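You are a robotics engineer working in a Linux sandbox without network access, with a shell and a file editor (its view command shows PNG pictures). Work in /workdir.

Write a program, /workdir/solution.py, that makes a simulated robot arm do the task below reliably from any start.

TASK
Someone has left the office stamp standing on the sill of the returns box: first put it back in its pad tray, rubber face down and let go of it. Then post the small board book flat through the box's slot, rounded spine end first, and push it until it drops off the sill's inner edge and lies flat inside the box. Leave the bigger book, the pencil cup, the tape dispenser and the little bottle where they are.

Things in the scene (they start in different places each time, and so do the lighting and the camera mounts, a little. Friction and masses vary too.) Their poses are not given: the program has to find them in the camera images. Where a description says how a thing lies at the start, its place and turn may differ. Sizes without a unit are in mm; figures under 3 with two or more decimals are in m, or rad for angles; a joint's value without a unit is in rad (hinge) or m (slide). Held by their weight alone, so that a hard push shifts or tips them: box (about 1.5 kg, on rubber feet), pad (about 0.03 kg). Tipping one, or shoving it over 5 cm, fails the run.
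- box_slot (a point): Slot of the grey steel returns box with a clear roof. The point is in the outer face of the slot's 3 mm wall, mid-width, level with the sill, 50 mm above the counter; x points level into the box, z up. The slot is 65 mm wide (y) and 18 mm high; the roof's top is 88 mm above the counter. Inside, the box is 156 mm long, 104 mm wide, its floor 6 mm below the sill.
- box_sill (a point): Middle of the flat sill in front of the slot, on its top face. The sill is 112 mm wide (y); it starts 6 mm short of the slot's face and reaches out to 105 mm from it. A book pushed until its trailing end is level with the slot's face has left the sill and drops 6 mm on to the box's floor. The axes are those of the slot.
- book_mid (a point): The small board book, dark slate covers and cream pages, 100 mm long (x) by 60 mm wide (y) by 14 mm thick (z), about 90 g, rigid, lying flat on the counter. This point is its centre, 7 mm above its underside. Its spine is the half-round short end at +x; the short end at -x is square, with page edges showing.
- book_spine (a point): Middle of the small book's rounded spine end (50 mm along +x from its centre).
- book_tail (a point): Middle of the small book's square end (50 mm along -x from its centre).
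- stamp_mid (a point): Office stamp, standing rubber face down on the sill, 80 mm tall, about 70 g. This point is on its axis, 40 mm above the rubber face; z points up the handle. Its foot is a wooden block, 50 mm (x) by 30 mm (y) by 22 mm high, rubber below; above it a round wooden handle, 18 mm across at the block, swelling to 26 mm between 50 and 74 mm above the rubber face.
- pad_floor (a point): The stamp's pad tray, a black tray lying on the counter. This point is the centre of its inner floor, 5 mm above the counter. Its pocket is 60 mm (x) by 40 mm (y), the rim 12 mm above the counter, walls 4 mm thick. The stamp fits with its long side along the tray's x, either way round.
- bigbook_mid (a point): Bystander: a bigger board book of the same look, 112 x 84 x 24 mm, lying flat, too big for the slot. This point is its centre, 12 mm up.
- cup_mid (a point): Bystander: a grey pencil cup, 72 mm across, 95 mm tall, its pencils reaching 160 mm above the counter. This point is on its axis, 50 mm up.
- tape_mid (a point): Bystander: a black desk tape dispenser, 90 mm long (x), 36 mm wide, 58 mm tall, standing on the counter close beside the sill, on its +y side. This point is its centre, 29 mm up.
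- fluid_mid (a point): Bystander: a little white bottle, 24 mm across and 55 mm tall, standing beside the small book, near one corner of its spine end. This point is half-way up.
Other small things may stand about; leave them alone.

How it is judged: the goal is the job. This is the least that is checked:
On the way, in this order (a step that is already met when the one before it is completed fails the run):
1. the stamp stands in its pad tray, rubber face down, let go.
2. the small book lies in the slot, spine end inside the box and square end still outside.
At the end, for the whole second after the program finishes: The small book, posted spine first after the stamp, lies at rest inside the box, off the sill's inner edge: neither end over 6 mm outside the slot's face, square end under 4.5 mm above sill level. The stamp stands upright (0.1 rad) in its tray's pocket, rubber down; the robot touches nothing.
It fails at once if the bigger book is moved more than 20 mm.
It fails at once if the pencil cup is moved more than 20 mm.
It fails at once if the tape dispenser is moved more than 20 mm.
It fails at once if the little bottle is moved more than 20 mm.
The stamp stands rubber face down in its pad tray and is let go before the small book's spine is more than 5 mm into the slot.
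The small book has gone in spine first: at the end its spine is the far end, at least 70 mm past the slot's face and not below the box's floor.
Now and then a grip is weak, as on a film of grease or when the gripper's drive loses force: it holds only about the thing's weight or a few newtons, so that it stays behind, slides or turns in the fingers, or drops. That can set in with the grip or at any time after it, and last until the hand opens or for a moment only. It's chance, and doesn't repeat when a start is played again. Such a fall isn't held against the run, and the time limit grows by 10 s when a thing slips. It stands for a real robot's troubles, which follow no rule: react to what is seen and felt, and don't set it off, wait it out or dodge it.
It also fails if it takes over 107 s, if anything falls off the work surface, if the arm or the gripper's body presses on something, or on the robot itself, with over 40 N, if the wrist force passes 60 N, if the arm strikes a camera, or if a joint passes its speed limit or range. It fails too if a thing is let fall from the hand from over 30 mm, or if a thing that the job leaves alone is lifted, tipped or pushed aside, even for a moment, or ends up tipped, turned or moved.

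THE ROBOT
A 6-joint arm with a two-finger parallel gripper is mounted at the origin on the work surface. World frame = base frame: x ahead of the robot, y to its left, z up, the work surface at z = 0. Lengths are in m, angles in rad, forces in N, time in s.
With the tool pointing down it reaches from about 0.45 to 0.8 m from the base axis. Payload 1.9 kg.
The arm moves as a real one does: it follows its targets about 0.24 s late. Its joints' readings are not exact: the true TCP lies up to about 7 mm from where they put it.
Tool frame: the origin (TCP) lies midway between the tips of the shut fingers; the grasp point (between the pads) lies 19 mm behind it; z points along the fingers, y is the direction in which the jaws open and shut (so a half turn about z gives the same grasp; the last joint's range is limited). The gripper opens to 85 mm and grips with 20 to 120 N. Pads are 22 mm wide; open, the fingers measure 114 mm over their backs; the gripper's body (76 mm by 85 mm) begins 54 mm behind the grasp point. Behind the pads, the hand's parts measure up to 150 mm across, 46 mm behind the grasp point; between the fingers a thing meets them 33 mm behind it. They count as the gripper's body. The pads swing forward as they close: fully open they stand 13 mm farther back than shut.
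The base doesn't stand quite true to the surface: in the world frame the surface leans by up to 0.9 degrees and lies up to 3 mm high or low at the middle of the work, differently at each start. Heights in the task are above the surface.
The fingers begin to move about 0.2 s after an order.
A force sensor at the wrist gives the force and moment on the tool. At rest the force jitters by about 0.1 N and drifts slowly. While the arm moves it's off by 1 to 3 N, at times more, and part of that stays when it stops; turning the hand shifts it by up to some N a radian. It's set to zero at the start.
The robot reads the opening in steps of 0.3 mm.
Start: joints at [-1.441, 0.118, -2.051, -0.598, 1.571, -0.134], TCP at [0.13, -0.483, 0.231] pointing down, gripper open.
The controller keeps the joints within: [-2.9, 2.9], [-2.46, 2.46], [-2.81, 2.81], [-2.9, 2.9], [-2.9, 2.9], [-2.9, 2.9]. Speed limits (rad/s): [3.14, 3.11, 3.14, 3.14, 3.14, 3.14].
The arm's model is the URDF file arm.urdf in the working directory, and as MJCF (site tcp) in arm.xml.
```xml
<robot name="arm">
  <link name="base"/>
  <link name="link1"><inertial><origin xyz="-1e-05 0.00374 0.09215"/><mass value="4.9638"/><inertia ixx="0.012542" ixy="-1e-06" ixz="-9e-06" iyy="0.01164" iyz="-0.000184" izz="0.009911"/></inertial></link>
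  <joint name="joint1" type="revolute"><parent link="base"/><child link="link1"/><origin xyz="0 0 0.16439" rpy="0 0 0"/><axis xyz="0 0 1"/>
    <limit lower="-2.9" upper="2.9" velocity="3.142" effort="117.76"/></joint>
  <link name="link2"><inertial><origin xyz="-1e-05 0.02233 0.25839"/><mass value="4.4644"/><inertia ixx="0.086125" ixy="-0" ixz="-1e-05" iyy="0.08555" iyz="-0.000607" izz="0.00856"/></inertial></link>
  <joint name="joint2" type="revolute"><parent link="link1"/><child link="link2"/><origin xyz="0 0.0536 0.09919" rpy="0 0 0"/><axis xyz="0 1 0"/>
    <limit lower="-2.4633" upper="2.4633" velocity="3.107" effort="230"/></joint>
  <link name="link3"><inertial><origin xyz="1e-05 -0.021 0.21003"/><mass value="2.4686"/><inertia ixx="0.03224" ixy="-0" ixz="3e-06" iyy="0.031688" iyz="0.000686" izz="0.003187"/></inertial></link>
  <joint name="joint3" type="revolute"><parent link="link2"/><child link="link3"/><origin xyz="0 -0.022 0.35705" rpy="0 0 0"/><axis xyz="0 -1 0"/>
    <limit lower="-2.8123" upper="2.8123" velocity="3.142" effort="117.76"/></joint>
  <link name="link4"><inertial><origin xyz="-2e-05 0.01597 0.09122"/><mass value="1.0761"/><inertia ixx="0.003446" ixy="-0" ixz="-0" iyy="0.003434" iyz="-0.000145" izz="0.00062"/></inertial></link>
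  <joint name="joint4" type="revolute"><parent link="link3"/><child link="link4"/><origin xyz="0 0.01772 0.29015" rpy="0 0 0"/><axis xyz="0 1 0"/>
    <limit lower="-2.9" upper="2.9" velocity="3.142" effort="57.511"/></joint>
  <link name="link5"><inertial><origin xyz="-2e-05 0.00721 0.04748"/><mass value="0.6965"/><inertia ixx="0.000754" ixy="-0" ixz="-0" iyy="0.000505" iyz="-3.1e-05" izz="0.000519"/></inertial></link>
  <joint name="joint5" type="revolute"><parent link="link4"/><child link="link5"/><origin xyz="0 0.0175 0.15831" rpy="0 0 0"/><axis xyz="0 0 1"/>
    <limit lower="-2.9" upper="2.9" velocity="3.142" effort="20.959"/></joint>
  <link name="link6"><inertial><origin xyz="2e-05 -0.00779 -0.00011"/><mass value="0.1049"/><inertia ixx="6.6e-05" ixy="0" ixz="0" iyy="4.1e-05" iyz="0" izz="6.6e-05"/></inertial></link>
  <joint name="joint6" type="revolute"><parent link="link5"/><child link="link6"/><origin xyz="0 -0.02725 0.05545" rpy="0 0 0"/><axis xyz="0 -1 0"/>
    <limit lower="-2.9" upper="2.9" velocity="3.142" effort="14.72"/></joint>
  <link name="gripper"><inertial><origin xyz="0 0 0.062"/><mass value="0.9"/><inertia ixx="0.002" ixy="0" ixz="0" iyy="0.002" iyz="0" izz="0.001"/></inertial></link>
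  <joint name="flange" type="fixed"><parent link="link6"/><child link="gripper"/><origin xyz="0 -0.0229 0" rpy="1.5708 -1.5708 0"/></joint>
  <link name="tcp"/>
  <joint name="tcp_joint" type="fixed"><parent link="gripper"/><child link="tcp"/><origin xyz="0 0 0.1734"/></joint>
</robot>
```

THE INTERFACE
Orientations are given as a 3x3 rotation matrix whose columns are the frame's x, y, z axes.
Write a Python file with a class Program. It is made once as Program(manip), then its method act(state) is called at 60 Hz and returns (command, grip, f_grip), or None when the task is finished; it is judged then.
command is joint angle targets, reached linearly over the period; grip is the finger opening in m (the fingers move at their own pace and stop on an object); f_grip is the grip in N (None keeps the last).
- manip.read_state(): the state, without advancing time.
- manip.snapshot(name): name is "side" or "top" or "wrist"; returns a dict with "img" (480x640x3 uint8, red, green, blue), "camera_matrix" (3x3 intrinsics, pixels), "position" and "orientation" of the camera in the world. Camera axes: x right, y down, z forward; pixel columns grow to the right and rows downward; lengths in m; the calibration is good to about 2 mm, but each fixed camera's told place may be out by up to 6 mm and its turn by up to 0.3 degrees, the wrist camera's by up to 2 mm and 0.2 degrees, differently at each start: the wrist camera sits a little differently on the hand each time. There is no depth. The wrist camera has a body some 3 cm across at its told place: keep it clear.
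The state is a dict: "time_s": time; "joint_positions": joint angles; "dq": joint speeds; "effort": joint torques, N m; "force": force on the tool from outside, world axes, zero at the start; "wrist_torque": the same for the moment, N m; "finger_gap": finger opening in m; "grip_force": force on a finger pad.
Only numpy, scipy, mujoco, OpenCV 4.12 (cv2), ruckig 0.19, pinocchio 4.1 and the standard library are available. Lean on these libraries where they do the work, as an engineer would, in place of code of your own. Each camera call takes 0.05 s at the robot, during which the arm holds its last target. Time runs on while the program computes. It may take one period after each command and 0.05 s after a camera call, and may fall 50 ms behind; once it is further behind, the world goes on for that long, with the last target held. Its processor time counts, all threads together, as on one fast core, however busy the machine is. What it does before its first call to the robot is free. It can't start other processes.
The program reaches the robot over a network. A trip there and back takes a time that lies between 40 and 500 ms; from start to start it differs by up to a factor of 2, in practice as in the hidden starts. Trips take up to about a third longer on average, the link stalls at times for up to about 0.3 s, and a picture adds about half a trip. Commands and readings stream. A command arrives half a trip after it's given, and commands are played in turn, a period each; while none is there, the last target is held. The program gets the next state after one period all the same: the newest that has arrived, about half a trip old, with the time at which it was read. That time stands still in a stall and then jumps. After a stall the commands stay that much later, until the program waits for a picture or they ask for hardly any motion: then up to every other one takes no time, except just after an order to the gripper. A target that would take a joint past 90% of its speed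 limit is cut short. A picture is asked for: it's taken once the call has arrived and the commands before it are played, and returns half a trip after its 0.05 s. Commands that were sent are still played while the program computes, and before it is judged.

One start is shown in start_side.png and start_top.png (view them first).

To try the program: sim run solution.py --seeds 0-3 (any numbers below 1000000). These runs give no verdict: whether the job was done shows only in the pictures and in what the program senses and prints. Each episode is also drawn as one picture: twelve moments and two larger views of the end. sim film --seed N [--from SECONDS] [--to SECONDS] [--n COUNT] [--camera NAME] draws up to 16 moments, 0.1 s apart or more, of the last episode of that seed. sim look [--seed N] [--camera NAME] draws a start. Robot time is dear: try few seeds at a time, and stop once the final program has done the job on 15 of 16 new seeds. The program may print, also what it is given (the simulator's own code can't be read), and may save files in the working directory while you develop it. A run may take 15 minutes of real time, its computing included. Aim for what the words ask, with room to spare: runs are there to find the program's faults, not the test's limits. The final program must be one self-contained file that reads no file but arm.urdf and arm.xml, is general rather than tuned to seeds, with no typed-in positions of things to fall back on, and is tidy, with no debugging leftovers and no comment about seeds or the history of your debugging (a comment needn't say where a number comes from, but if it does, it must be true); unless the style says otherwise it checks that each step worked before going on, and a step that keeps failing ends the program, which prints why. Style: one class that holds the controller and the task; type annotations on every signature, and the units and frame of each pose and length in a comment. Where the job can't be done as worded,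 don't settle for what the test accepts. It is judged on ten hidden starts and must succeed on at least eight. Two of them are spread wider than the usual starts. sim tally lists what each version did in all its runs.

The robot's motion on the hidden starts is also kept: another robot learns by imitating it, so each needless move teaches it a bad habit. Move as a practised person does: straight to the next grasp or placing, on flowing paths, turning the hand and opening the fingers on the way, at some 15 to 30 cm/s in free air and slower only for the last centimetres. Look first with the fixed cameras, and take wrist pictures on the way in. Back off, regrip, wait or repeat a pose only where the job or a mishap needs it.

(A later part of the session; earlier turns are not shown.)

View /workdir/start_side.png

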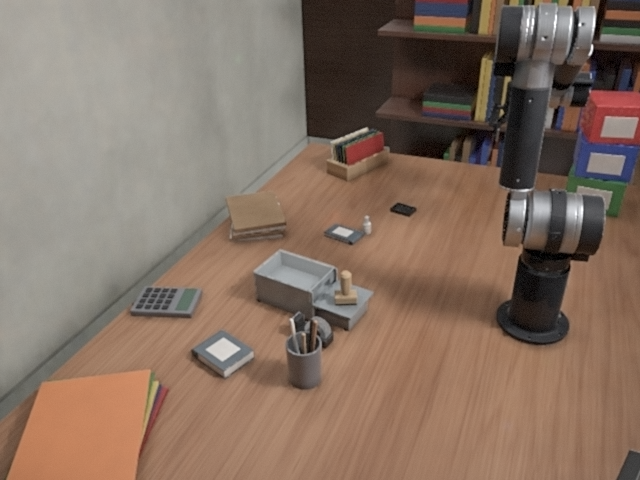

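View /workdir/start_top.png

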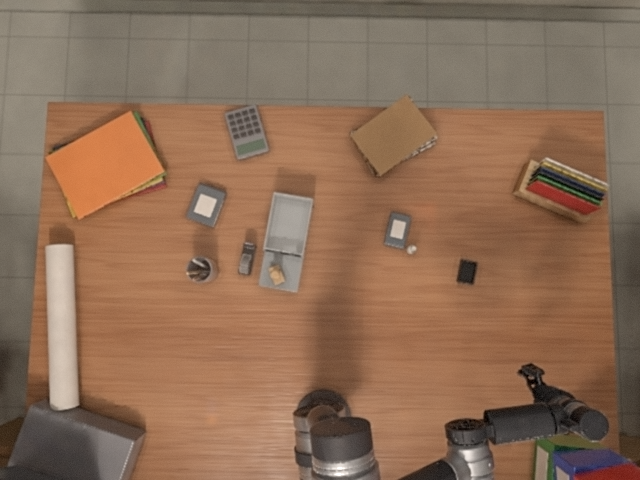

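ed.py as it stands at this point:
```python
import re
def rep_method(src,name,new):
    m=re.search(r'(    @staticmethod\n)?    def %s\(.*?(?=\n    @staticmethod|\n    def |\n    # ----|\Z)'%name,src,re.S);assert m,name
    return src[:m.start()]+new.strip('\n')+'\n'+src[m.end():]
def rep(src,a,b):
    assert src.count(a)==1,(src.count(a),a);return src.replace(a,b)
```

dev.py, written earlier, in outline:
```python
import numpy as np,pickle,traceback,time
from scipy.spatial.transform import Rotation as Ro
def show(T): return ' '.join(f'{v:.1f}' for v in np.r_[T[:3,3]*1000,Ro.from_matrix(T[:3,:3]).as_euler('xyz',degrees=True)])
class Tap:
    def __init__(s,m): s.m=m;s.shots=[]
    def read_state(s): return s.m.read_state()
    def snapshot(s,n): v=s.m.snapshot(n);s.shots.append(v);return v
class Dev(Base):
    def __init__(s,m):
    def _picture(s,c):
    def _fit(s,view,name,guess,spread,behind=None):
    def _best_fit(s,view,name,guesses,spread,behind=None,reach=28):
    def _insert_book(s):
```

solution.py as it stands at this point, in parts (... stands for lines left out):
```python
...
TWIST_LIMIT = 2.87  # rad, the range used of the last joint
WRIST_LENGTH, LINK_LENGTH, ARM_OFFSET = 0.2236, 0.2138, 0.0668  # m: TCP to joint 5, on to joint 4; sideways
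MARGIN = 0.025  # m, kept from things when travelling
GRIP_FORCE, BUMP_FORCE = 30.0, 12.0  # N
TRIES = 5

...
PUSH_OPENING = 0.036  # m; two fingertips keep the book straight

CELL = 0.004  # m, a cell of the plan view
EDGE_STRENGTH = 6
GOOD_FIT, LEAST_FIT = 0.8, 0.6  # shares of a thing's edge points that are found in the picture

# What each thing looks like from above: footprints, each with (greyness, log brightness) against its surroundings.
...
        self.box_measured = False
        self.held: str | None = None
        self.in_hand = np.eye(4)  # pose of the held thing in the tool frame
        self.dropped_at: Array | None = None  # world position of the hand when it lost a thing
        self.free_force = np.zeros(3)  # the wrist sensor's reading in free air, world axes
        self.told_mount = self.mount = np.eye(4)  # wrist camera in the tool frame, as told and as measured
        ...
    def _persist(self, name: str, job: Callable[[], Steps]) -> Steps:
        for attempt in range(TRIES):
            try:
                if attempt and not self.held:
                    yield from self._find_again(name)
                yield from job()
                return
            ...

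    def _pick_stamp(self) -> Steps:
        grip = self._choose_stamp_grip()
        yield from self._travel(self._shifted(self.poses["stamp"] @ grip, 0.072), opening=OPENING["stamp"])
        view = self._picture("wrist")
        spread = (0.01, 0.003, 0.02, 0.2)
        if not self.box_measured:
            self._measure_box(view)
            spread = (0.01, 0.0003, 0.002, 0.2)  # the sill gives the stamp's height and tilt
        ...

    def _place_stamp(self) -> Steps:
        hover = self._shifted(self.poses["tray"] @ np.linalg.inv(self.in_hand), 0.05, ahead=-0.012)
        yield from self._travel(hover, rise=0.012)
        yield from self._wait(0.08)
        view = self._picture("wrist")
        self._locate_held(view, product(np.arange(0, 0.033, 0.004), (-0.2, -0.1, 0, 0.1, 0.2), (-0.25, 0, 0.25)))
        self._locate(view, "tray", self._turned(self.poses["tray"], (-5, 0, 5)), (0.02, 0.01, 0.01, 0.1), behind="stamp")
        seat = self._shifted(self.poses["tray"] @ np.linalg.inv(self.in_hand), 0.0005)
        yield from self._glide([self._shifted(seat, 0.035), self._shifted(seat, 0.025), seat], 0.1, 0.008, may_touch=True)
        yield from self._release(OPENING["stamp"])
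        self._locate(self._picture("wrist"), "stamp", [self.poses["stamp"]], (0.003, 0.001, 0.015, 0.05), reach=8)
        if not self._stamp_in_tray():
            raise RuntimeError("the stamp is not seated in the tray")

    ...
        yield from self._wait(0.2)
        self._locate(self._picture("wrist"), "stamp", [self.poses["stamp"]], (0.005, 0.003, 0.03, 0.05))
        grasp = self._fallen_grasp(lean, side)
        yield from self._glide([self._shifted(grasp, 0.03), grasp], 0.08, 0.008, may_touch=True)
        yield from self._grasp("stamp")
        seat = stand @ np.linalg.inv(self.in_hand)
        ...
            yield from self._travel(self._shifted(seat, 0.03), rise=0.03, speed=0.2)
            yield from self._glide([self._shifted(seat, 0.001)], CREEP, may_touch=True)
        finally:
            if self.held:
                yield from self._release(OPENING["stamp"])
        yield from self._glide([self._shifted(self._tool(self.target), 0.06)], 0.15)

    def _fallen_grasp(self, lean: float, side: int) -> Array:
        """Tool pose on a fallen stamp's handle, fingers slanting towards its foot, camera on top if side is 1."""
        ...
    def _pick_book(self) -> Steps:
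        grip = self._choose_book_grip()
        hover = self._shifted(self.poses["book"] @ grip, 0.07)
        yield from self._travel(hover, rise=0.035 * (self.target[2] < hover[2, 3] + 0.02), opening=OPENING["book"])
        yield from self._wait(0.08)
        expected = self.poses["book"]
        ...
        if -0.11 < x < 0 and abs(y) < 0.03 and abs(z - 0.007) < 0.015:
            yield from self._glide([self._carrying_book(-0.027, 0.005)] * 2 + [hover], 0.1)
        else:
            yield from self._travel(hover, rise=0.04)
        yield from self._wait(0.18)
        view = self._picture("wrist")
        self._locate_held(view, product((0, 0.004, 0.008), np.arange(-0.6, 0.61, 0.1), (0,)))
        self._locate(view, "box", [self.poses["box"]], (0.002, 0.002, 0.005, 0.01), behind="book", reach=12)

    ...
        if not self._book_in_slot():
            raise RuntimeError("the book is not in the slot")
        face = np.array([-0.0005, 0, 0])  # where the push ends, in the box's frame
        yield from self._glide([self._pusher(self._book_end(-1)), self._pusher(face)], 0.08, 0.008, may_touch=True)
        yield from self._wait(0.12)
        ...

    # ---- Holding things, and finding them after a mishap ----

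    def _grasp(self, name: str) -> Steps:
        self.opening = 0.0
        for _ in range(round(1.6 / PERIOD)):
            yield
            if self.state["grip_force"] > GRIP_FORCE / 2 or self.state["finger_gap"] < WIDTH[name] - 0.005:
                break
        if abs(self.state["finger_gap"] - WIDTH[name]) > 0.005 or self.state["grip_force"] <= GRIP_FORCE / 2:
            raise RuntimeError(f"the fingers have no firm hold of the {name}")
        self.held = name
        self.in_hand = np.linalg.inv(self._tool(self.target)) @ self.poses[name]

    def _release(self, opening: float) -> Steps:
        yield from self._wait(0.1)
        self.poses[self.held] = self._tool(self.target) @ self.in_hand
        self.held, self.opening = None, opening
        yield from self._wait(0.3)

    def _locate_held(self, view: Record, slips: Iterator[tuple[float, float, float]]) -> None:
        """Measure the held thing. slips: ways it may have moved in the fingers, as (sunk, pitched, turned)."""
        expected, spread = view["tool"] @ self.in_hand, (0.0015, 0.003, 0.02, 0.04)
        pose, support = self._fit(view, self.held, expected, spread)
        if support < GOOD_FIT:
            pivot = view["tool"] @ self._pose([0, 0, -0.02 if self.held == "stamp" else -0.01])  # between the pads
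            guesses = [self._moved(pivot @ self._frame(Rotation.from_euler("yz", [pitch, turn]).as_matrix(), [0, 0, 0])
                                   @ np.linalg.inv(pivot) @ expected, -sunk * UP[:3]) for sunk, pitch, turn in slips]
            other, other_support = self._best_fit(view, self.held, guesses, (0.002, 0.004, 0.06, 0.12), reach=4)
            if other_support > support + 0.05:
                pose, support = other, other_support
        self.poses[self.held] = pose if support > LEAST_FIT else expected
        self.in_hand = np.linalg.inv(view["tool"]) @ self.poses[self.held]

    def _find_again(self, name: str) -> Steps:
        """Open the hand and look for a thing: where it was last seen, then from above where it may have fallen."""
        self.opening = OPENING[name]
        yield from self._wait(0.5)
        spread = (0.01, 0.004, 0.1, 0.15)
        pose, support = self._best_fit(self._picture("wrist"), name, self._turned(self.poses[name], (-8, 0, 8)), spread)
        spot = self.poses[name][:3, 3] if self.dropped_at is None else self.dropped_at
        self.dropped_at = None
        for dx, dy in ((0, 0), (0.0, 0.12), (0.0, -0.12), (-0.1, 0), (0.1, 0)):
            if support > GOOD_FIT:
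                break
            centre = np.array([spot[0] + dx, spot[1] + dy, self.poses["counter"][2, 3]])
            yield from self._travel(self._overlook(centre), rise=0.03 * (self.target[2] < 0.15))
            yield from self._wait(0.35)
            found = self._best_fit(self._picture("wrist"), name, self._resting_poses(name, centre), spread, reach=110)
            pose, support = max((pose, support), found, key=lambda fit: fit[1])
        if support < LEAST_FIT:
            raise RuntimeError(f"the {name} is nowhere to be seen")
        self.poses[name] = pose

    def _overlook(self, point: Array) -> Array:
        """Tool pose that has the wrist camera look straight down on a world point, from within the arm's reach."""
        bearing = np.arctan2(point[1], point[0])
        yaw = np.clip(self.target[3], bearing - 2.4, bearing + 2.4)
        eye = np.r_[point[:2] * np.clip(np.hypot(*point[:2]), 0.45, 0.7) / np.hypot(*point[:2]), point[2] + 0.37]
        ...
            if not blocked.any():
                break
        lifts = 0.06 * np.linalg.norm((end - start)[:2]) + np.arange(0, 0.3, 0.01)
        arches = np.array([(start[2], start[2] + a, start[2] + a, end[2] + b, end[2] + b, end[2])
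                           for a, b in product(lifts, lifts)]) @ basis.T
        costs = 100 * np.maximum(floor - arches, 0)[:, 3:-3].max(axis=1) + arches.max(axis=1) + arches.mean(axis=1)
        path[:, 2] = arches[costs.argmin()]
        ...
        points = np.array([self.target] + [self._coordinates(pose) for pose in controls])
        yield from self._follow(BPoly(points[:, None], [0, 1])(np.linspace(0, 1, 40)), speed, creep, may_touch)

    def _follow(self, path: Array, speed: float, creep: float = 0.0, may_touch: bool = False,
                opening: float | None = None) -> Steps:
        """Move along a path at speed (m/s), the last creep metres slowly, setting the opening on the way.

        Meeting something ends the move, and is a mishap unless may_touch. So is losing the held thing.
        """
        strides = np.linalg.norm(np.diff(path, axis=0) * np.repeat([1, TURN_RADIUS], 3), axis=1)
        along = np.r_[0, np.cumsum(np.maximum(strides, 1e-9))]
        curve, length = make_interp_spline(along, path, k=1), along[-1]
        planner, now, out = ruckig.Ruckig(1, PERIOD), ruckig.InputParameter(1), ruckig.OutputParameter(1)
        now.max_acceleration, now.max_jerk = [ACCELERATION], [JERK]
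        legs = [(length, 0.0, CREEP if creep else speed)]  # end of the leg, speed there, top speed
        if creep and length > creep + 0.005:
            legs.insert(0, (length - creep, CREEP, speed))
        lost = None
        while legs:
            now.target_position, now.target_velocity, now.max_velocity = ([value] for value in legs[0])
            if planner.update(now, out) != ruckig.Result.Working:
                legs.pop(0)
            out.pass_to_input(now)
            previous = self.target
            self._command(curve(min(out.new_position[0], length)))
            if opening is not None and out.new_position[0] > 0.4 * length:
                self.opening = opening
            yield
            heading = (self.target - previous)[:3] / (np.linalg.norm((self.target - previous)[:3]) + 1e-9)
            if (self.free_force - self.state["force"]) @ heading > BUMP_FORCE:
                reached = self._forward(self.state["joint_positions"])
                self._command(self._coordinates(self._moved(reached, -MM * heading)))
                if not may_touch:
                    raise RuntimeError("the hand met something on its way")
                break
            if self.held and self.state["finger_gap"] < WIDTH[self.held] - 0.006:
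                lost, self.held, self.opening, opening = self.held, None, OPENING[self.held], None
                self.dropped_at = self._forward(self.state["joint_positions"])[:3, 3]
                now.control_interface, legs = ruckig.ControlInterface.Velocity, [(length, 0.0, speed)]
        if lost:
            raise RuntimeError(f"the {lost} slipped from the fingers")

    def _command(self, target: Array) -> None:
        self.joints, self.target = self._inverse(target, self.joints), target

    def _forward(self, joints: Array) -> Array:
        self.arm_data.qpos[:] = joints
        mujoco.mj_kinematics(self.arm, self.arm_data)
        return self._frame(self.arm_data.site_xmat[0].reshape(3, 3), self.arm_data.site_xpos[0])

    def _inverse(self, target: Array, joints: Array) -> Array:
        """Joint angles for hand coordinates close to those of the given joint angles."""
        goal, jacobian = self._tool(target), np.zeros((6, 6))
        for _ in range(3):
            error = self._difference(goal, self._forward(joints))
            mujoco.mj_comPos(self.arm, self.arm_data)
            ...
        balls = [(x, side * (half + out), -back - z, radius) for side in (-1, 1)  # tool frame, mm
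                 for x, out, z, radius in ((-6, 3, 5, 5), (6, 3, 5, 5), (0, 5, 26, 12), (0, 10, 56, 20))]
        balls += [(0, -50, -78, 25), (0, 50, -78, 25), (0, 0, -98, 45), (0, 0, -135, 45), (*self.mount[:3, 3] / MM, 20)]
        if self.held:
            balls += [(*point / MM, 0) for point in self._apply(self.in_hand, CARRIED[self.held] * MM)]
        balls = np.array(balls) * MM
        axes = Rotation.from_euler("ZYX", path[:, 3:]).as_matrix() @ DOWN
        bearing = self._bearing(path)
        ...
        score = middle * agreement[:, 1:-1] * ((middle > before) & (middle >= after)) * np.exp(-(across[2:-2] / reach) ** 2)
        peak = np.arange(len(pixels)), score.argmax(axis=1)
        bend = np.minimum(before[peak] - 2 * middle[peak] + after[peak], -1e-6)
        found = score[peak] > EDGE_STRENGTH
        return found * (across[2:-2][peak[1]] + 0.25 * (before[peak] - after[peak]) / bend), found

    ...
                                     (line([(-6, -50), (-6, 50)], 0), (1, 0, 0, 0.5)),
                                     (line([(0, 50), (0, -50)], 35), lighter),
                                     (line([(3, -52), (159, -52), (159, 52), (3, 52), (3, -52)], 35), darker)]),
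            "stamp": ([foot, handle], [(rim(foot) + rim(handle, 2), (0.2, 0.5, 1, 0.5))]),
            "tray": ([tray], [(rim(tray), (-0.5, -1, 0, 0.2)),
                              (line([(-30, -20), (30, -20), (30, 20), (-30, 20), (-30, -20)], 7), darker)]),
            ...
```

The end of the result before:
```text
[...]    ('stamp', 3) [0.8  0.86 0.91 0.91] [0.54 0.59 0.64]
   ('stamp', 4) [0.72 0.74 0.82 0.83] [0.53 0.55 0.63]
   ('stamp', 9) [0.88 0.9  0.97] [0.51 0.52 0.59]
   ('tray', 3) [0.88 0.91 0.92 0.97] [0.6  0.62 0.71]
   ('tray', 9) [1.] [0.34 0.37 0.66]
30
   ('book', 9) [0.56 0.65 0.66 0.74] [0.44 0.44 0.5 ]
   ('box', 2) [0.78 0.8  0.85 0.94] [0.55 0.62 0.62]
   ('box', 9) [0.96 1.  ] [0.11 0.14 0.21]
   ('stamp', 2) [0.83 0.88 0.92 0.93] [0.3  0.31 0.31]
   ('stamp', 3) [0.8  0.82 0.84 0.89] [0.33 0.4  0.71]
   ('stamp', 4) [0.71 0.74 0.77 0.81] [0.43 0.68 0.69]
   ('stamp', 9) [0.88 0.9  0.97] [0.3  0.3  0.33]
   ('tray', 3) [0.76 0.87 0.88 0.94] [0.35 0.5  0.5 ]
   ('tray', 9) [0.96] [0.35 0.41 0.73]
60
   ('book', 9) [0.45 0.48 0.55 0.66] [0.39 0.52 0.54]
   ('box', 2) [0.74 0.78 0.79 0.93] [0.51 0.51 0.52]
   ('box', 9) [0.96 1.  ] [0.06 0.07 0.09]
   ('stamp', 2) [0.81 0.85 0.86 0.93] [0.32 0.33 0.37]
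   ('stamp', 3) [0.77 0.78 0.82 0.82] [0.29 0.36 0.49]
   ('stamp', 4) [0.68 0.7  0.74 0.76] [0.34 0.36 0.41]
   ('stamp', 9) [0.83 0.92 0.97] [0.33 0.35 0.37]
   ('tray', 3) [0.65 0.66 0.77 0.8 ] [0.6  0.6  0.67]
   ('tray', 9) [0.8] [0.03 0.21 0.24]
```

```bash
cd /workdir; python - <<'E'
from ed import *
s=open('solution.py').read()
s=rep(s,"EDGE_STRENGTH = 6\n","LEAST_EDGE = 15.0  # squared grey levels per pixel; weaker edges are mostly wood grain\n")
s=rep(s,"> EDGE_STRENGTH","> LEAST_EDGE")
s=rep(s,"(0.2, 0.5, 1, 0.5)","(0.1, 0.25, 0.5, 0.25)")
s=rep(s,"GOOD_FIT, LEAST_FIT = 0.8, 0.6","GOOD_FIT, LEAST_FIT = 0.75, 0.55")
s=rep(s,"GRIP_FORCE, BUMP_FORCE = 30.0, 12.0  # N","GRIP_FORCE, WEAK_GRIP, BUMP_FORCE = 25.0, 10.0, 12.0  # N")
s=rep(s,'''                if attempt and not self.held:
''','''                if self.grip_failing:
                    yield from self._put_back()
                if attempt and not self.held:
''')
s=rep(s,'''        self.dropped_at: Array''','''        self.touched = np.eye(4)  # the tool pose at the last grasp or release
        self.grip_failing = False
        self.dropped_at: Array''')
s=rep_method(s,'_grasp','''
    def _grasp(self, name: str) -> Steps:
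        """Close the fingers on a thing; if the grip feels weak, loosen them and close again."""
        self.touched = self._tool(self.target)
        for _ in range(3):
            self.opening, touching = 0.0, 0.0
            for _ in range(round(1.6 / PERIOD)):
                yield
                spare = self.state["finger_gap"] - WIDTH[name]
                touching += PERIOD * (spare < 0.002)
                if abs(spare) < 0.005 and self.state["grip_force"] > 1.5 * WEAK_GRIP:
                    self.held = name
                    self.in_hand = np.linalg.inv(self.touched) @ self.poses[name]
                    return
                if spare < -0.005 or touching > 0.4:
                    break
            if abs(spare) > 0.005:
                break
            self.opening = OPENING[name]
            yield from self._wait(0.7)
        raise RuntimeError(f"the fingers get no firm hold of the {name}")

    def _put_back(self) -> Steps:
        """Lower a thing that is slipping on to the place it was just lifted from, and let go."""
        self.grip_failing, rest = False, self.poses[self.held]
        yield from self._wait(0.25)
        self._locate_held(self._picture("wrist"))
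        sunk = (rest - self.touched @ self.in_hand)[2, 3]
        yield from self._glide([self._shifted(self.touched, max(sunk, 0) + 0.001)], 0.06, 0.008, may_touch=True)
        yield from self._release(OPENING[self.held])
''')
s=rep(s,'''        self.poses[self.held] = self._tool(self.target) @ self.in_hand
''','''        self.touched = self._tool(self.target)
        self.poses[self.held] = self.touched @ self.in_hand
''')
s=rep_method(s,'_locate_held','''
    def _locate_held(self, view: Record) -> None:
        """Measure the held thing's pose in the hand, where it may have sunk, pitched or turned."""
        expected = view["tool"] @ self.in_hand
        pose, support = self._fit(view, self.held, expected, (0.0015, 0.003, 0.02, 0.04))
        if support < GOOD_FIT + 0.1:
            depth, *slips = SLIPS[self.held]
            pivot = view["tool"] @ self._pose([0, 0, -depth])
            guesses = [self._moved(pivot @ self._frame(Rotation.from_euler("yz", [pitch, turn]).as_matrix(), [0, 0, 0])
                                   @ np.linalg.inv(pivot) @ expected, -sunk * UP[:3]) for sunk, pitch, turn in product(*slips)]
            other, other_support = self._best_fit(view, self.held, guesses, (0.002, 0.004, 0.06, 0.12), reach=4)
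            if other_support > support + 0.1:
                pose, support = other, other_support
        self.poses[self.held] = pose if support > LEAST_FIT else expected
        self.in_hand = np.linalg.inv(view["tool"]) @ self.poses[self.held]
''')
s=rep(s,"        if support < GOOD_FIT + 0.1:","        if support < GOOD_FIT:")
s=rep(s,"view, product(np.arange(0, 0.033, 0.004), (-0.2, -0.1, 0, 0.1, 0.2), (-0.25, 0, 0.25)))","view)")
s=rep(s,"view, product((0, 0.004, 0.008), np.arange(-0.6, 0.61, 0.1), (0,)))","view)")
s=rep(s,'''\n\n\nclass Program''','''
# How a thing can move in the fingers: the pivot's distance behind the TCP (m), how far it may
# sink (m), pitch about the jaws' axis (rad) and turn about the fingers' axis (rad).
SLIPS = {
    "book": (0.01, (0, 0.004, 0.008), np.arange(-0.6, 0.61, 0.1), (0,)),
    "stamp": (0.02, np.arange(0, 0.037, 0.004), np.arange(-0.2, 0.21, 0.1), (-0.25, 0, 0.25)),
}


class Program''')
s=rep_method(s,'_find_again','''
    def _find_again(self, name: str) -> Steps:
        """Open the hand and look for a thing: where it was last seen, then from above where it may have fallen."""
        spot = self.poses[name][:3, 3] if self.dropped_at is None else self.dropped_at
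        self.opening, self.dropped_at = OPENING[name], None
        yield from self._wait(0.3)
        spread, pose, support = (0.01, 0.004, 0.1, 0.15), self.poses[name], 0.0
        if max(np.linalg.norm((place - pose[:3, 3])[:2]) for place in (spot, self.touched[:3, 3])) < 0.09:
            yield from self._travel(self._shifted(self.touched, 0.07))
            yield from self._wait(0.2)
            pose, support = self._best_fit(self._picture("wrist"), name, self._turned(pose, (0, -8, 8)), spread)
        for dx, dy in ((0, 0), (0, 0.12), (0, -0.12), (-0.1, 0), (0.1, 0)):
            if support > GOOD_FIT:
                break
            centre = np.array([spot[0] + dx, spot[1] + dy, self.poses["counter"][2, 3]])
            yield from self._travel(self._overlook(centre), rise=0.03 * (self.target[2] < 0.12))
            yield from self._wait(0.3)
            found = self._best_fit(self._picture("wrist"), name, self._resting_poses(name, centre), spread, reach=110)
            pose, support = max((pose, support), found, key=lambda fit: fit[1])
        if support < LEAST_FIT:
            raise RuntimeError(f"the {name} is nowhere to be seen")
        self.poses[name] = pose
''')
s=rep_method(s,'_follow','''
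    def _follow(self, path: Array, speed: float, creep: float = 0.0, may_touch: bool = False,
                opening: float | None = None) -> Steps:
        """Move along a path at speed (m/s), the last creep metres slowly, setting the opening on the way.

        Meeting something ends the move, and is a mishap unless may_touch. So is trouble with the grip.
        """
        strides = np.linalg.norm(np.diff(path, axis=0) * np.repeat([1, TURN_RADIUS], 3), axis=1)
        along = np.r_[0, np.cumsum(np.maximum(strides, 1e-9))]
        curve, length = make_interp_spline(along, path, k=1), along[-1]
        planner, now, out = ruckig.Ruckig(1, PERIOD), ruckig.InputParameter(1), ruckig.OutputParameter(1)
        now.max_acceleration, now.max_jerk = [ACCELERATION], [JERK]
        legs = [(length, 0.0, CREEP if creep else speed)]  # end of the leg, speed there, top speed
        if creep and length > creep + 0.005:
            legs.insert(0, (length - creep, CREEP, speed))
        mishap = None
        while legs:
            now.target_position, now.target_velocity, now.max_velocity = ([value] for value in legs[0])
            if planner.update(now, out) != ruckig.Result.Working:
                legs.pop(0)
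            out.pass_to_input(now)
            previous = self.target
            self._command(curve(min(out.new_position[0], length)))
            if opening is not None and out.new_position[0] > 0.4 * length:
                self.opening = opening
            yield
            heading = (self.target - previous)[:3] / (np.linalg.norm((self.target - previous)[:3]) + 1e-9)
            if (self.free_force - self.state["force"]) @ heading > BUMP_FORCE:
                reached = self._forward(self.state["joint_positions"])
                self._command(self._coordinates(self._moved(reached, -MM * heading)))
                mishap = mishap if may_touch else "the hand met something on its way"
                break
            if trouble := self._grip_trouble(heading):
                mishap, legs = trouble, [(length, 0.0, speed)]
                now.control_interface = ruckig.ControlInterface.Velocity  # brakes to a stop
        if mishap:
            raise RuntimeError(mishap)

    def _grip_trouble(self, heading: Array) -> str | None:
        """Notice that the held thing is gone, or that the grip turns weak while it is being lifted."""
        name = self.held
        if name and self.state["finger_gap"] < WIDTH[name] - 0.006:
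            self.held, self.grip_failing, self.opening = None, False, OPENING[name]
            self.dropped_at = self._forward(self.state["joint_positions"])[:3, 3]
            return f"the {name} slipped from the fingers"
        lifting = heading[2] > 0.7 and np.linalg.norm(self.target[:2] - self.touched[:2, 3]) < 0.01
        if name and lifting and self.state["grip_force"] < WEAK_GRIP and not self.grip_failing:
            self.grip_failing = True
            return f"the grip on the {name} turned weak"
        return None
''')
s=rep(s,'''        finally:
            if self.held:
                yield from self._release(OPENING["stamp"])
''','''        except RuntimeError:
            self.grip_failing = bool(self.held)
            raise
        yield from self._release(OPENING["stamp"])
''')
s=rep(s,'''        sunk = (rest - self.touched @ self.in_hand)[2, 3]
        yield from self._glide([self._shifted(self.touched, max(sunk, 0) + 0.001)], 0.06, 0.008, may_touch=True)
''','''        seat = self._shifted(self.touched, max((rest - self.touched @ self.in_hand)[2, 3], 0) + 0.001)
        if np.linalg.norm(self.target[:2] - seat[:2, 3]) > 0.03:
            yield from self._travel(self._shifted(seat, 0.03))
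        yield from self._glide([seat], 0.06, creep=0.008, may_touch=True)
''')
s=rep(s,"yield from self._travel(hover, rise=0.012)","yield from self._travel(hover, rise=0.025)")
s=rep(s,"yield from self._travel(hover, rise=0.04)","yield from self._travel(hover, rise=0.03)")
s=rep(s,"rise=0.035 * (self.target[2]","rise=0.03 * (self.target[2]")
s=rep(s,'''        arches = np.array([(start[2], start[2] + a, start[2] + a, end[2] + b, end[2] + b, end[2])
                           for a, b in product(lifts, lifts)])''','''        arches = np.array([(start[2], start[2] + a, start[2] + a, end[2] + b, end[2] + b, end[2])
                           for a, b in product(lifts + 0.7 * rise, lifts)])''')
s=rep(s,'''        yield from self._release(OPENING["stamp"])
        self._locate(self._picture("wrist"), "stamp", [self.poses["stamp"]], (0.003, 0.001, 0.015, 0.05), reach=8)''','''        yield from self._release(OPENING["stamp"])
        yield from self._wait(0.12)
        self._locate(self._picture("wrist"), "stamp", [self.poses["stamp"]], (0.003, 0.001, 0.015, 0.05), reach=8)''')
s=rep(s,'''opening=OPENING["stamp"])
        view = self._picture("wrist")
        spread''','''opening=OPENING["stamp"])
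        yield from self._wait(0.08)
        view = self._picture("wrist")
        spread''')
s=rep(s,"0.1, 0.008, may_touch=True)","0.1, creep=0.008, may_touch=True)")
s=s.replace("0.08, 0.008, may_touch=True)","0.08, creep=0.008, may_touch=True)")
open('solution.py','w').write(s)
E
cat > mock.py <<'E'
import numpy as np,solution as S,sys,io,contextlib,time,traceback
from scipy.spatial.transform import Rotation as Ro
from dev import show
class Mock(S.Program):
    def __init__(s,seed,fault=None,wide=1.):
        s.rng=np.random.default_rng(seed);s.fault=fault;s.wide=wide
        s.st=dict(time_s=0,joint_positions=np.array([-1.441,.118,-2.051,-.598,1.571,-.134]),force=np.zeros(3),finger_gap=.085,grip_force=0.)
        s.hold=None;super().__init__(s)
    def read_state(s): return s.st
    def _survey(s):
        u=s.rng.uniform;T={};w=s.wide
        T['box']=s._pose([u(.57-.1*w,.57+.1*w),u(-.12,.12)*w,.05],u(-.35,.35)*w);T['stamp']=T['box']@s._pose([u(-.075,-.05),u(-.02,.02),0],u(-3,3));T['tape']=T['box']@s._pose([-.04,.105,-.05])
        s.poses.update(T)
        for n,z,(sg,far) in zip(('book','tray','cup','bigbook'),(.007,.005,0,0),s.rng.permutation([(1,0),(1,1),(-1,0),(-1,1)])):
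            for i in range(999):
                P=s._pose([u(.5,.7) if far else u(.3,.52),sg*u(.22,.42),z],u(-3.14,3.14))
                if .42<np.hypot(*P[:2,3])<.76 and s._room_around(P[:3,3])>(.09 if n=='book' else .065): break
            T[n]=s.poses[n]=P
            if n=='book': T['bottle']=s.poses['bottle']=P@s._pose([.047,.052,-.007])
        s.T=T
    def _calibrate_mount(s):
        s.mount=s.told_mount=s._frame([[0,-.9501,-.312],[1,0,0],[0,-.312,.9501]],[.0796,-.0177,-.1415])
    def _picture(s,c): s.npic+=1;return dict(tool=s._forward(s.joints))
    npic=0
    def _fit(s,v,n,*a,**k): return s.T[n].copy(),1.
    def _best_fit(s,v,n,*a,**k): return s.T[n].copy(),1.
    def run(s):
        gap=.085;s.minroom=1;s.qs=[];s.where='';t0=None;s.xs=[]
        for i in range(60*107):
            r=s.act(s.st)
            if r is None: break
            q,g,_=r;tool=s._forward(q);gap+=np.clip(g-gap,-.002,.002);f=0.
            if s.hold and g>0: s.hold=None
            if not s.hold and g==0:
                for n,c in(('stamp',[0,0,.055,1]),('book',[0,0,0,1])):
                    if np.linalg.norm((s.T[n]@c)[:3]-tool[:3,3])<.035 and S.WIDTH[n]-.003<gap<=S.WIDTH[n]: s.hold=n;s.rel=np.linalg.inv(tool)@s.T[n];t0=i
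            if s.hold:
                gap=S.WIDTH[s.hold];f=25.;s.T[s.hold]=tool@s.rel
                if s.fault and s.fault[0]==s.hold:
                    if s.fault[1]=='weak' and i-t0>=s.fault[2]:
                        f=3.;s.was=True
                    elif s.fault[1]=='drop' and i-t0>=s.fault[2]:
                        n=s.hold;s.hold=None;s.fault=None
                        for k in range(200):
                            c=np.r_[tool[:2,3]+s.rng.normal(size=2)*.001*(30+k),0]
                            if s._room_around(c)>.055 and .42<np.hypot(*c[:2])<.75: break
                        R=s._resting_poses(n,c)[:90 if n=='stamp' else 30];s.T[n]=R[s.rng.integers(len(R))];gap=S.WIDTH[n]-.004
            elif getattr(s,'was',0): s.fault=None;s.was=False
            if not s.hold and s.opening==S.PUSH_OPENING and gap<.04:
                tip=(np.linalg.inv(s.T['box'])@tool)[:3,3];b=np.linalg.inv(s.T['box'])@s.T['book']
                if tip[2]<.01 and tip[0]+.011>b[0,3]-.05: x=tip[0]+.061;s.T['book']=s.T['box']@s._pose([x,0,.001 if x>.044 else .007])
            s.st=dict(time_s=i/60,joint_positions=q.copy(),force=np.zeros(3),finger_gap=gap,grip_force=f);s.qs.append(q.copy());s.xs.append(s.target.copy())
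            if i%4==0:
                keep=s.poses;s.poses={**s.poses,**s.T}
                for n in('cup','bottle','tape','bigbook','base'):
                    c=s._clearance(s.target[None],gap,[k for k in s.poses if k!=n]).min()
                    if c<s.minroom and not(n=='bottle' and c>.004): s.minroom=c;s.where=f'{n}@{i/60:.1f}'
                s.poses=keep
        s.qs=np.array(s.qs);s.xs=np.array(s.xs);return i/60
if __name__=='__main__':
    a,b=map(int,sys.argv[1].split('-'));fault=eval(sys.argv[2]);bad=0;ts=[]
    for seed in range(a,b):
        m=Mock(seed,fault,1.3 if seed%2 else 1.);o=io.StringIO()
        with contextlib.redirect_stdout(o):
            try: t=m.run()
            except Exception: print(traceback.format_exc()[-600:]);continue_=1;t=0;m.qs=np.zeros((2,6));m.xs=m.qs
        v=abs(np.diff(m.qs,axis=0)).max()*60;txt=o.getvalue();ts.append(t)
        if 'Done' not in txt or v>2.3 or m.minroom<.008 or abs(m.qs[:,5]).max()>2.885 or m.qs[:,2].min()<-2.7 or m.qs[:,2].max()>-.3 or (not fault and 'At' in txt):
            bad+=1;print(seed,f't {t:.0f} v {v:.2f} room {m.minroom*1000:.0f} {m.where} q6 {abs(m.qs[:,5]).max():.3f} q3 {m.qs[:,2].min():.2f} {m.qs[:,2].max():.2f}',txt[-250:].replace('\n',' | '))
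    print(fault,'flagged',bad,'of',b-a,'time',np.percentile(ts,[0,50,100]).round(1))
E
export OMP_NUM_THREADS=1; (python mock.py 0-80 None > out/a.txt & python mock.py 0-60 "('stamp','drop',60)" > out/b.txt & python mock.py 0-40 "('book','drop',60)" > out/c.txt & (for f in "('stamp','weak',0)" "('stamp','weak',15)" "('book','weak',15)"; do python mock.py 0-6 "$f"; done > out/d.txt) & wait); cat out/[abcd].txt | cut -c1-330
```

```text
3 t 18 v 1.44 room 11 base@15.8 q6 1.098 q3 -2.78 -1.57 Done: the stamp stands in its tray and the book lies in the box. | 
10 t 27 v 0.93 room -11 cup@9.2 q6 1.701 q3 -2.18 -1.40 Done: the stamp stands in its tray and the book lies in the box. | 
11 t 21 v 1.49 room -2 base@18.4 q6 2.542 q3 -2.83 -1.55 Done: the stamp stands in its tray and the book lies in the box. | 
25 t 23 v 1.64 room 31 base@20.4 q6 2.335 q3 -2.71 -1.84 Done: the stamp stands in its tray and the book lies in the box. | 
29 t 27 v 2.38 room -23 base@24.2 q6 2.174 q3 -2.91 -1.16 Done: the stamp stands in its tray and the book lies in the box. | 
32 t 25 v 1.68 room 28 base@22.6 q6 2.788 q3 -2.72 -1.26 Done: the stamp stands in its tray and the book lies in the box. | 
34 t 32 v 1.76 room 16 base@29.5 q6 2.870 q3 -2.76 -1.30 Done: the stamp stands in its tray and the book lies in the box. | 
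44 t 21 v 1.32 room 22 base@18.4 q6 1.257 q3 -2.74 -1.71 Done: the stamp stands in its tray and the book lies in the box. | 
49 t 32 v 1.74 room 8 cup@10.9 q6 2.870 q3 -2.60 -1.50 Done: the stamp stands in its tray and the book lies in the box. | 
53 t 19 v 1.79 room -19 base@15.9 q6 0.491 q3 -2.89 -1.78 Done: the stamp stands in its tray and the book lies in the box. | 
65 t 20 v 1.75 room -22 base@17.4 q6 1.507 q3 -2.90 -1.68 Done: the stamp stands in its tray and the book lies in the box. | 
None flagged 11 of 80 time [17.6 21.8 32.2]
3 t 9 v 1.36 room 4 base@7.9 q6 0.166 q3 -2.71 -2.03 2 s: the fallen stamp lies where the hand cannot stand it up. | At 8.8 s: the fallen stamp lies where the hand cannot stand it up. | At 9.4 s: the fallen stamp lies where the hand cannot stand it up. | Stopped: the stamp is not in its place after 5 tries. | 
6 t 33 v 3.64 room 9 cup@10.0 q6 2.396 q3 -2.45 -1.39 At 5.9 s: the stamp slipped from the fingers. | Done: the stamp stands in its tray and the book lies in the box. | 
7 t 37 v 4.47 room 14 tape@12.6 q6 2.867 q3 -2.33 -0.88 At 6.3 s: the stamp slipped from the fingers. | Done: the stamp stands in its tray and the book lies in the box. | 
9 t 10 v 1.35 room 24 tape@5.5 q6 0.442 q3 -2.38 -1.76  s: the fallen stamp lies where the hand cannot stand it up. | At 9.7 s: the fallen stamp lies where the hand cannot stand it up. | At 10.3 s: the fallen stamp lies where the hand cannot stand it up. | Stopped: the stamp is not in its place after 5 tries. | 
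10 t 32 v 1.01 room -11 cup@13.5 q6 2.225 q3 -2.18 -1.40 At 6.0 s: the stamp slipped from the fingers. | Done: the stamp stands in its tray and the book lies in the box. | 
11 t 10 v 1.49 room 33 tape@5.1 q6 1.445 q3 -2.59 -2.03 4 s: the fallen stamp lies where the hand cannot stand it up. | At 9.0 s: the fallen stamp lies where the hand cannot stand it up. | At 9.6 s: the fallen stamp lies where the hand cannot stand it up. | Stopped: the stamp is not in its place after 5 tries. | 
12 t 42 v 3.82 room 28 tape@34.9 q6 2.636 q3 -2.57 -1.27 At 6.3 s: the stamp slipped from the fingers. | Done: the stamp stands in its tray and the book lies in the box. | 
13 t 36 v 2.70 room 25 cup@28.1 q6 2.350 q3 -2.27 -1.36 At 6.4 s: the stamp slipped from the fingers. | Done: the stamp stands in its tray and the book lies in the box. | 
15 t 33 v 3.17 room 41 tape@29.6 q6 2.720 q3 -2.36 -1.19 At 6.4 s: the stamp slipped from the fingers. | Done: the stamp stands in its tray and the book lies in the box. | 
16 t 37 v 5.00 room -6 tape@13.1 q6 2.861 q3 -2.42 -1.48 At 6.0 s: the stamp slipped from the fingers. | Done: the stamp stands in its tray and the book lies in the box. | 
17 t 33 v 2.68 room 10 cup@10.5 q6 2.127 q3 -2.47 -1.53 At 5.8 s: the stamp slipped from the fingers. | Done: the stamp stands in its tray and the book lies in the box. | 
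20 t 39 v 4.37 room 1 tape@10.9 q6 2.780 q3 -2.62 -1.20 At 5.9 s: the stamp slipped from the fingers. | Done: the stamp stands in its tray and the book lies in the box. | 
23 t 11 v 0.86 room 26 tape@5.4 q6 1.516 q3 -2.18 -1.85  s: the fallen stamp lies where the hand cannot stand it up. | At 9.9 s: the fallen stamp lies where the hand cannot stand it up. | At 10.5 s: the fallen stamp lies where the hand cannot stand it up. | Stopped: the stamp is not in its place after 5 tries. | 
24 t 40 v 4.37 room 10 base@7.3 q6 2.870 q3 -2.69 -1.20 At 5.9 s: the stamp slipped from the fingers. | At 7.6 s: the fallen stamp lies where the hand cannot stand it up. | Done: the stamp stands in its tray and the book lies in the box. | 
25 t 36 v 2.99 room 31 base@33.1 q6 1.811 q3 -2.71 -0.87 At 4.8 s: the stamp slipped from the fingers. | Done: the stamp stands in its tray and the book lies in the box. | 
27 t 40 v 2.57 room 33 tape@33.9 q6 2.870 q3 -2.49 -1.62 At 5.9 s: the stamp slipped from the fingers. | Done: the stamp stands in its tray and the book lies in the box. | 
29 t 34 v 2.97 room -23 base@31.0 q6 2.507 q3 -2.91 -1.20 At 5.6 s: the stamp slipped from the fingers. | Done: the stamp stands in its tray and the book lies in the box. | 
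30 t 10 v 0.99 room 33 tape@5.1 q6 1.093 q3 -2.43 -2.02 7 s: the fallen stamp lies where the hand cannot stand it up. | At 9.3 s: the fallen stamp lies where the hand cannot stand it up. | At 9.9 s: the fallen stamp lies where the hand cannot stand it up. | Stopped: the stamp is not in its place after 5 tries. | 
32 t 39 v 3.44 room 28 base@36.3 q6 2.753 q3 -2.72 -1.21 At 6.0 s: the stamp slipped from the fingers. | Done: the stamp stands in its tray and the book lies in the box. | 
34 t 37 v 1.76 room 3 base@7.5 q6 2.870 q3 -2.76 -1.30 At 6.2 s: the stamp slipped from the fingers. | Done: the stamp stands in its tray and the book lies in the box. | 
35 t 42 v 2.80 room 7 tape@11.7 q6 2.870 q3 -2.58 -1.38 At 5.9 s: the stamp slipped from the fingers. | Done: the stamp stands in its tray and the book lies in the box. | 
37 t 41 v 3.31 room 12 tape@10.9 q6 2.756 q3 -2.48 -1.61 At 6.2 s: the stamp slipped from the fingers. | Done: the stamp stands in its tray and the book lies in the box. | 
38 t 10 v 0.99 room 46 tape@5.2 q6 0.171 q3 -2.52 -2.03  s: the fallen stamp lies where the hand cannot stand it up. | At 9.6 s: the fallen stamp lies where the hand cannot stand it up. | At 10.2 s: the fallen stamp lies where the hand cannot stand it up. | Stopped: the stamp is not in its place after 5 tries. | 
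39 t 35 v 2.79 room 28 tape@27.8 q6 2.753 q3 -2.45 -1.44 At 6.0 s: the stamp slipped from the fingers. | Done: the stamp stands in its tray and the book lies in the box. | 
42 t 10 v 1.08 room 79 tape@4.1 q6 0.670 q3 -2.19 -1.71  s: the fallen stamp lies where the hand cannot stand it up. | At 9.4 s: the fallen stamp lies where the hand cannot stand it up. | At 10.1 s: the fallen stamp lies where the hand cannot stand it up. | Stopped: the stamp is not in its place after 5 tries. | 
43 t 35 v 4.95 room 41 tape@31.7 q6 2.817 q3 -2.33 -0.94 At 5.7 s: the stamp slipped from the fingers. | Done: the stamp stands in its tray and the book lies in the box. | 
44 t 27 v 1.58 room 22 base@24.7 q6 1.768 q3 -2.74 -1.73 At 5.6 s: the stamp slipped from the fingers. | Done: the stamp stands in its tray and the book lies in the box. | 
45 t 11 v 0.94 room 55 tape@5.5 q6 0.948 q3 -2.20 -1.72  s: the fallen stamp lies where the hand cannot stand it up. | At 9.9 s: the fallen stamp lies where the hand cannot stand it up. | At 10.5 s: the fallen stamp lies where the hand cannot stand it up. | Stopped: the stamp is not in its place after 5 tries. | 
48 t 10 v 0.87 room 52 tape@4.5 q6 0.613 q3 -2.51 -2.02  s: the fallen stamp lies where the hand cannot stand it up. | At 9.4 s: the fallen stamp lies where the hand cannot stand it up. | At 10.0 s: the fallen stamp lies where the hand cannot stand it up. | Stopped: the stamp is not in its place after 5 tries. | 
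49 t 48 v 3.99 room 6 cup@25.7 q6 2.870 q3 -2.60 -0.99 At 6.0 s: the stamp slipped from the fingers. | Done: the stamp stands in its tray and the book lies in the box. | 
50 t 10 v 1.39 room 69 tape@4.9 q6 0.342 q3 -2.46 -1.88  s: the fallen stamp lies where the hand cannot stand it up. | At 9.8 s: the fallen stamp lies where the hand cannot stand it up. | At 10.4 s: the fallen stamp lies where the hand cannot stand it up. | Stopped: the stamp is not in its place after 5 tries. | 
51 t 40 v 3.75 room 29 tape@34.4 q6 2.821 q3 -2.41 -1.33 At 6.1 s: the stamp slipped from the fingers. | Done: the stamp stands in its tray and the book lies in the box. | 
53 t 10 v 1.31 room 3 base@7.3 q6 0.448 q3 -2.71 -2.03  s: the fallen stamp lies where the hand cannot stand it up. | At 9.7 s: the fallen stamp lies where the hand cannot stand it up. | At 10.3 s: the fallen stamp lies where the hand cannot stand it up. | Stopped: the stamp is not in its place after 5 tries. | 
55 t 32 v 3.96 room 31 tape@25.9 q6 2.592 q3 -2.54 -1.79 At 6.5 s: the stamp slipped from the fingers. | Done: the stamp stands in its tray and the book lies in the box. | 
56 t 46 v 2.42 room 22 tape@15.1 q6 2.802 q3 -2.33 -1.29 At 5.9 s: the stamp slipped from the fingers. | Done: the stamp stands in its tray and the book lies in the box. | 
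58 t 27 v 1.53 room 1 base@7.5 q6 1.295 q3 -2.72 -2.02 At 6.2 s: the stamp slipped from the fingers. | Done: the stamp stands in its tray and the book lies in the box. | 
('stamp', 'drop', 60) flagged 36 of 60 time [ 9.4 32.3 47.5]
3 t 24 v 1.41 room 3 base@13.7 q6 1.098 q3 -2.78 -1.57 At 12.4 s: the book slipped from the fingers. | Done: the stamp stands in its tray and the book lies in the box. | 
10 t 33 v 1.73 room -11 cup@9.2 q6 1.701 q3 -2.18 -1.40 At 20.1 s: the book slipped from the fingers. | Done: the stamp stands in its tray and the book lies in the box. | 
11 t 28 v 1.61 room -2 base@25.1 q6 2.542 q3 -2.83 -1.55 At 14.7 s: the book slipped from the fingers. | Done: the stamp stands in its tray and the book lies in the box. | 
13 t 28 v 1.77 room 2 tape@20.7 q6 2.284 q3 -2.23 -1.61 At 15.2 s: the book slipped from the fingers. | Done: the stamp stands in its tray and the book lies in the box. | 
18 t 33 v 1.72 room 2 base@21.1 q6 2.371 q3 -2.72 -1.29 At 19.6 s: the book slipped from the fingers. | Done: the stamp stands in its tray and the book lies in the box. | 
22 t 30 v 1.42 room 2 base@20.1 q6 2.870 q3 -2.71 -1.88 At 18.6 s: the book slipped from the fingers. | Done: the stamp stands in its tray and the book lies in the box. | 
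25 t 34 v 1.64 room 31 base@31.2 q6 2.335 q3 -2.71 -1.22 At 17.3 s: the book slipped from the fingers. | Done: the stamp stands in its tray and the book lies in the box. | 
29 t 33 v 1.88 room -23 base@30.3 q6 2.174 q3 -2.91 -1.16 At 20.4 s: the book slipped from the fingers. | Done: the stamp stands in its tray and the book lies in the box. | 
32 t 31 v 1.68 room 19 base@21.7 q6 2.788 q3 -2.72 -1.26 At 19.4 s: the book slipped from the fingers. | Done: the stamp stands in its tray and the book lies in the box. | 
33 t 27 v 1.77 room 1 base@15.1 q6 2.339 q3 -2.72 -2.02 At 13.6 s: the book slipped from the fingers. | Done: the stamp stands in its tray and the book lies in the box. | 
34 t 31 v 1.57 room 16 base@28.7 q6 2.870 q3 -2.76 -1.30 At 18.9 s: the book slipped from the fingers. | Done: the stamp stands in its tray and the book lies in the box. | 
('book', 'drop', 60) flagged 11 of 40 time [22.8 30.2 34.5]
3 t 20 v 1.44 room 11 base@17.1 q6 1.098 q3 -2.78 -1.57 Done: the stamp stands in its tray and the book lies in the box. | 
('stamp', 'weak', 0) flagged 1 of 6 time [18.9 21.6 27.9]
3 t 24 v 1.44 room 11 base@21.6 q6 1.098 q3 -2.78 -1.57 At 4.6 s: the grip on the stamp turned weak. | Done: the stamp stands in its tray and the book lies in the box. | 
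('stamp', 'weak', 15) flagged 1 of 6 time [23.2 26.  32.3]
3 t 25 v 1.44 room 11 base@22.1 q6 1.098 q3 -2.78 -1.57 At 11.6 s: the grip on the book turned weak. | Done: the stamp stands in its tray and the book lies in the box. | 
('book', 'weak', 15) flagged 1 of 6 time [23.9 26.6 32.9]
```

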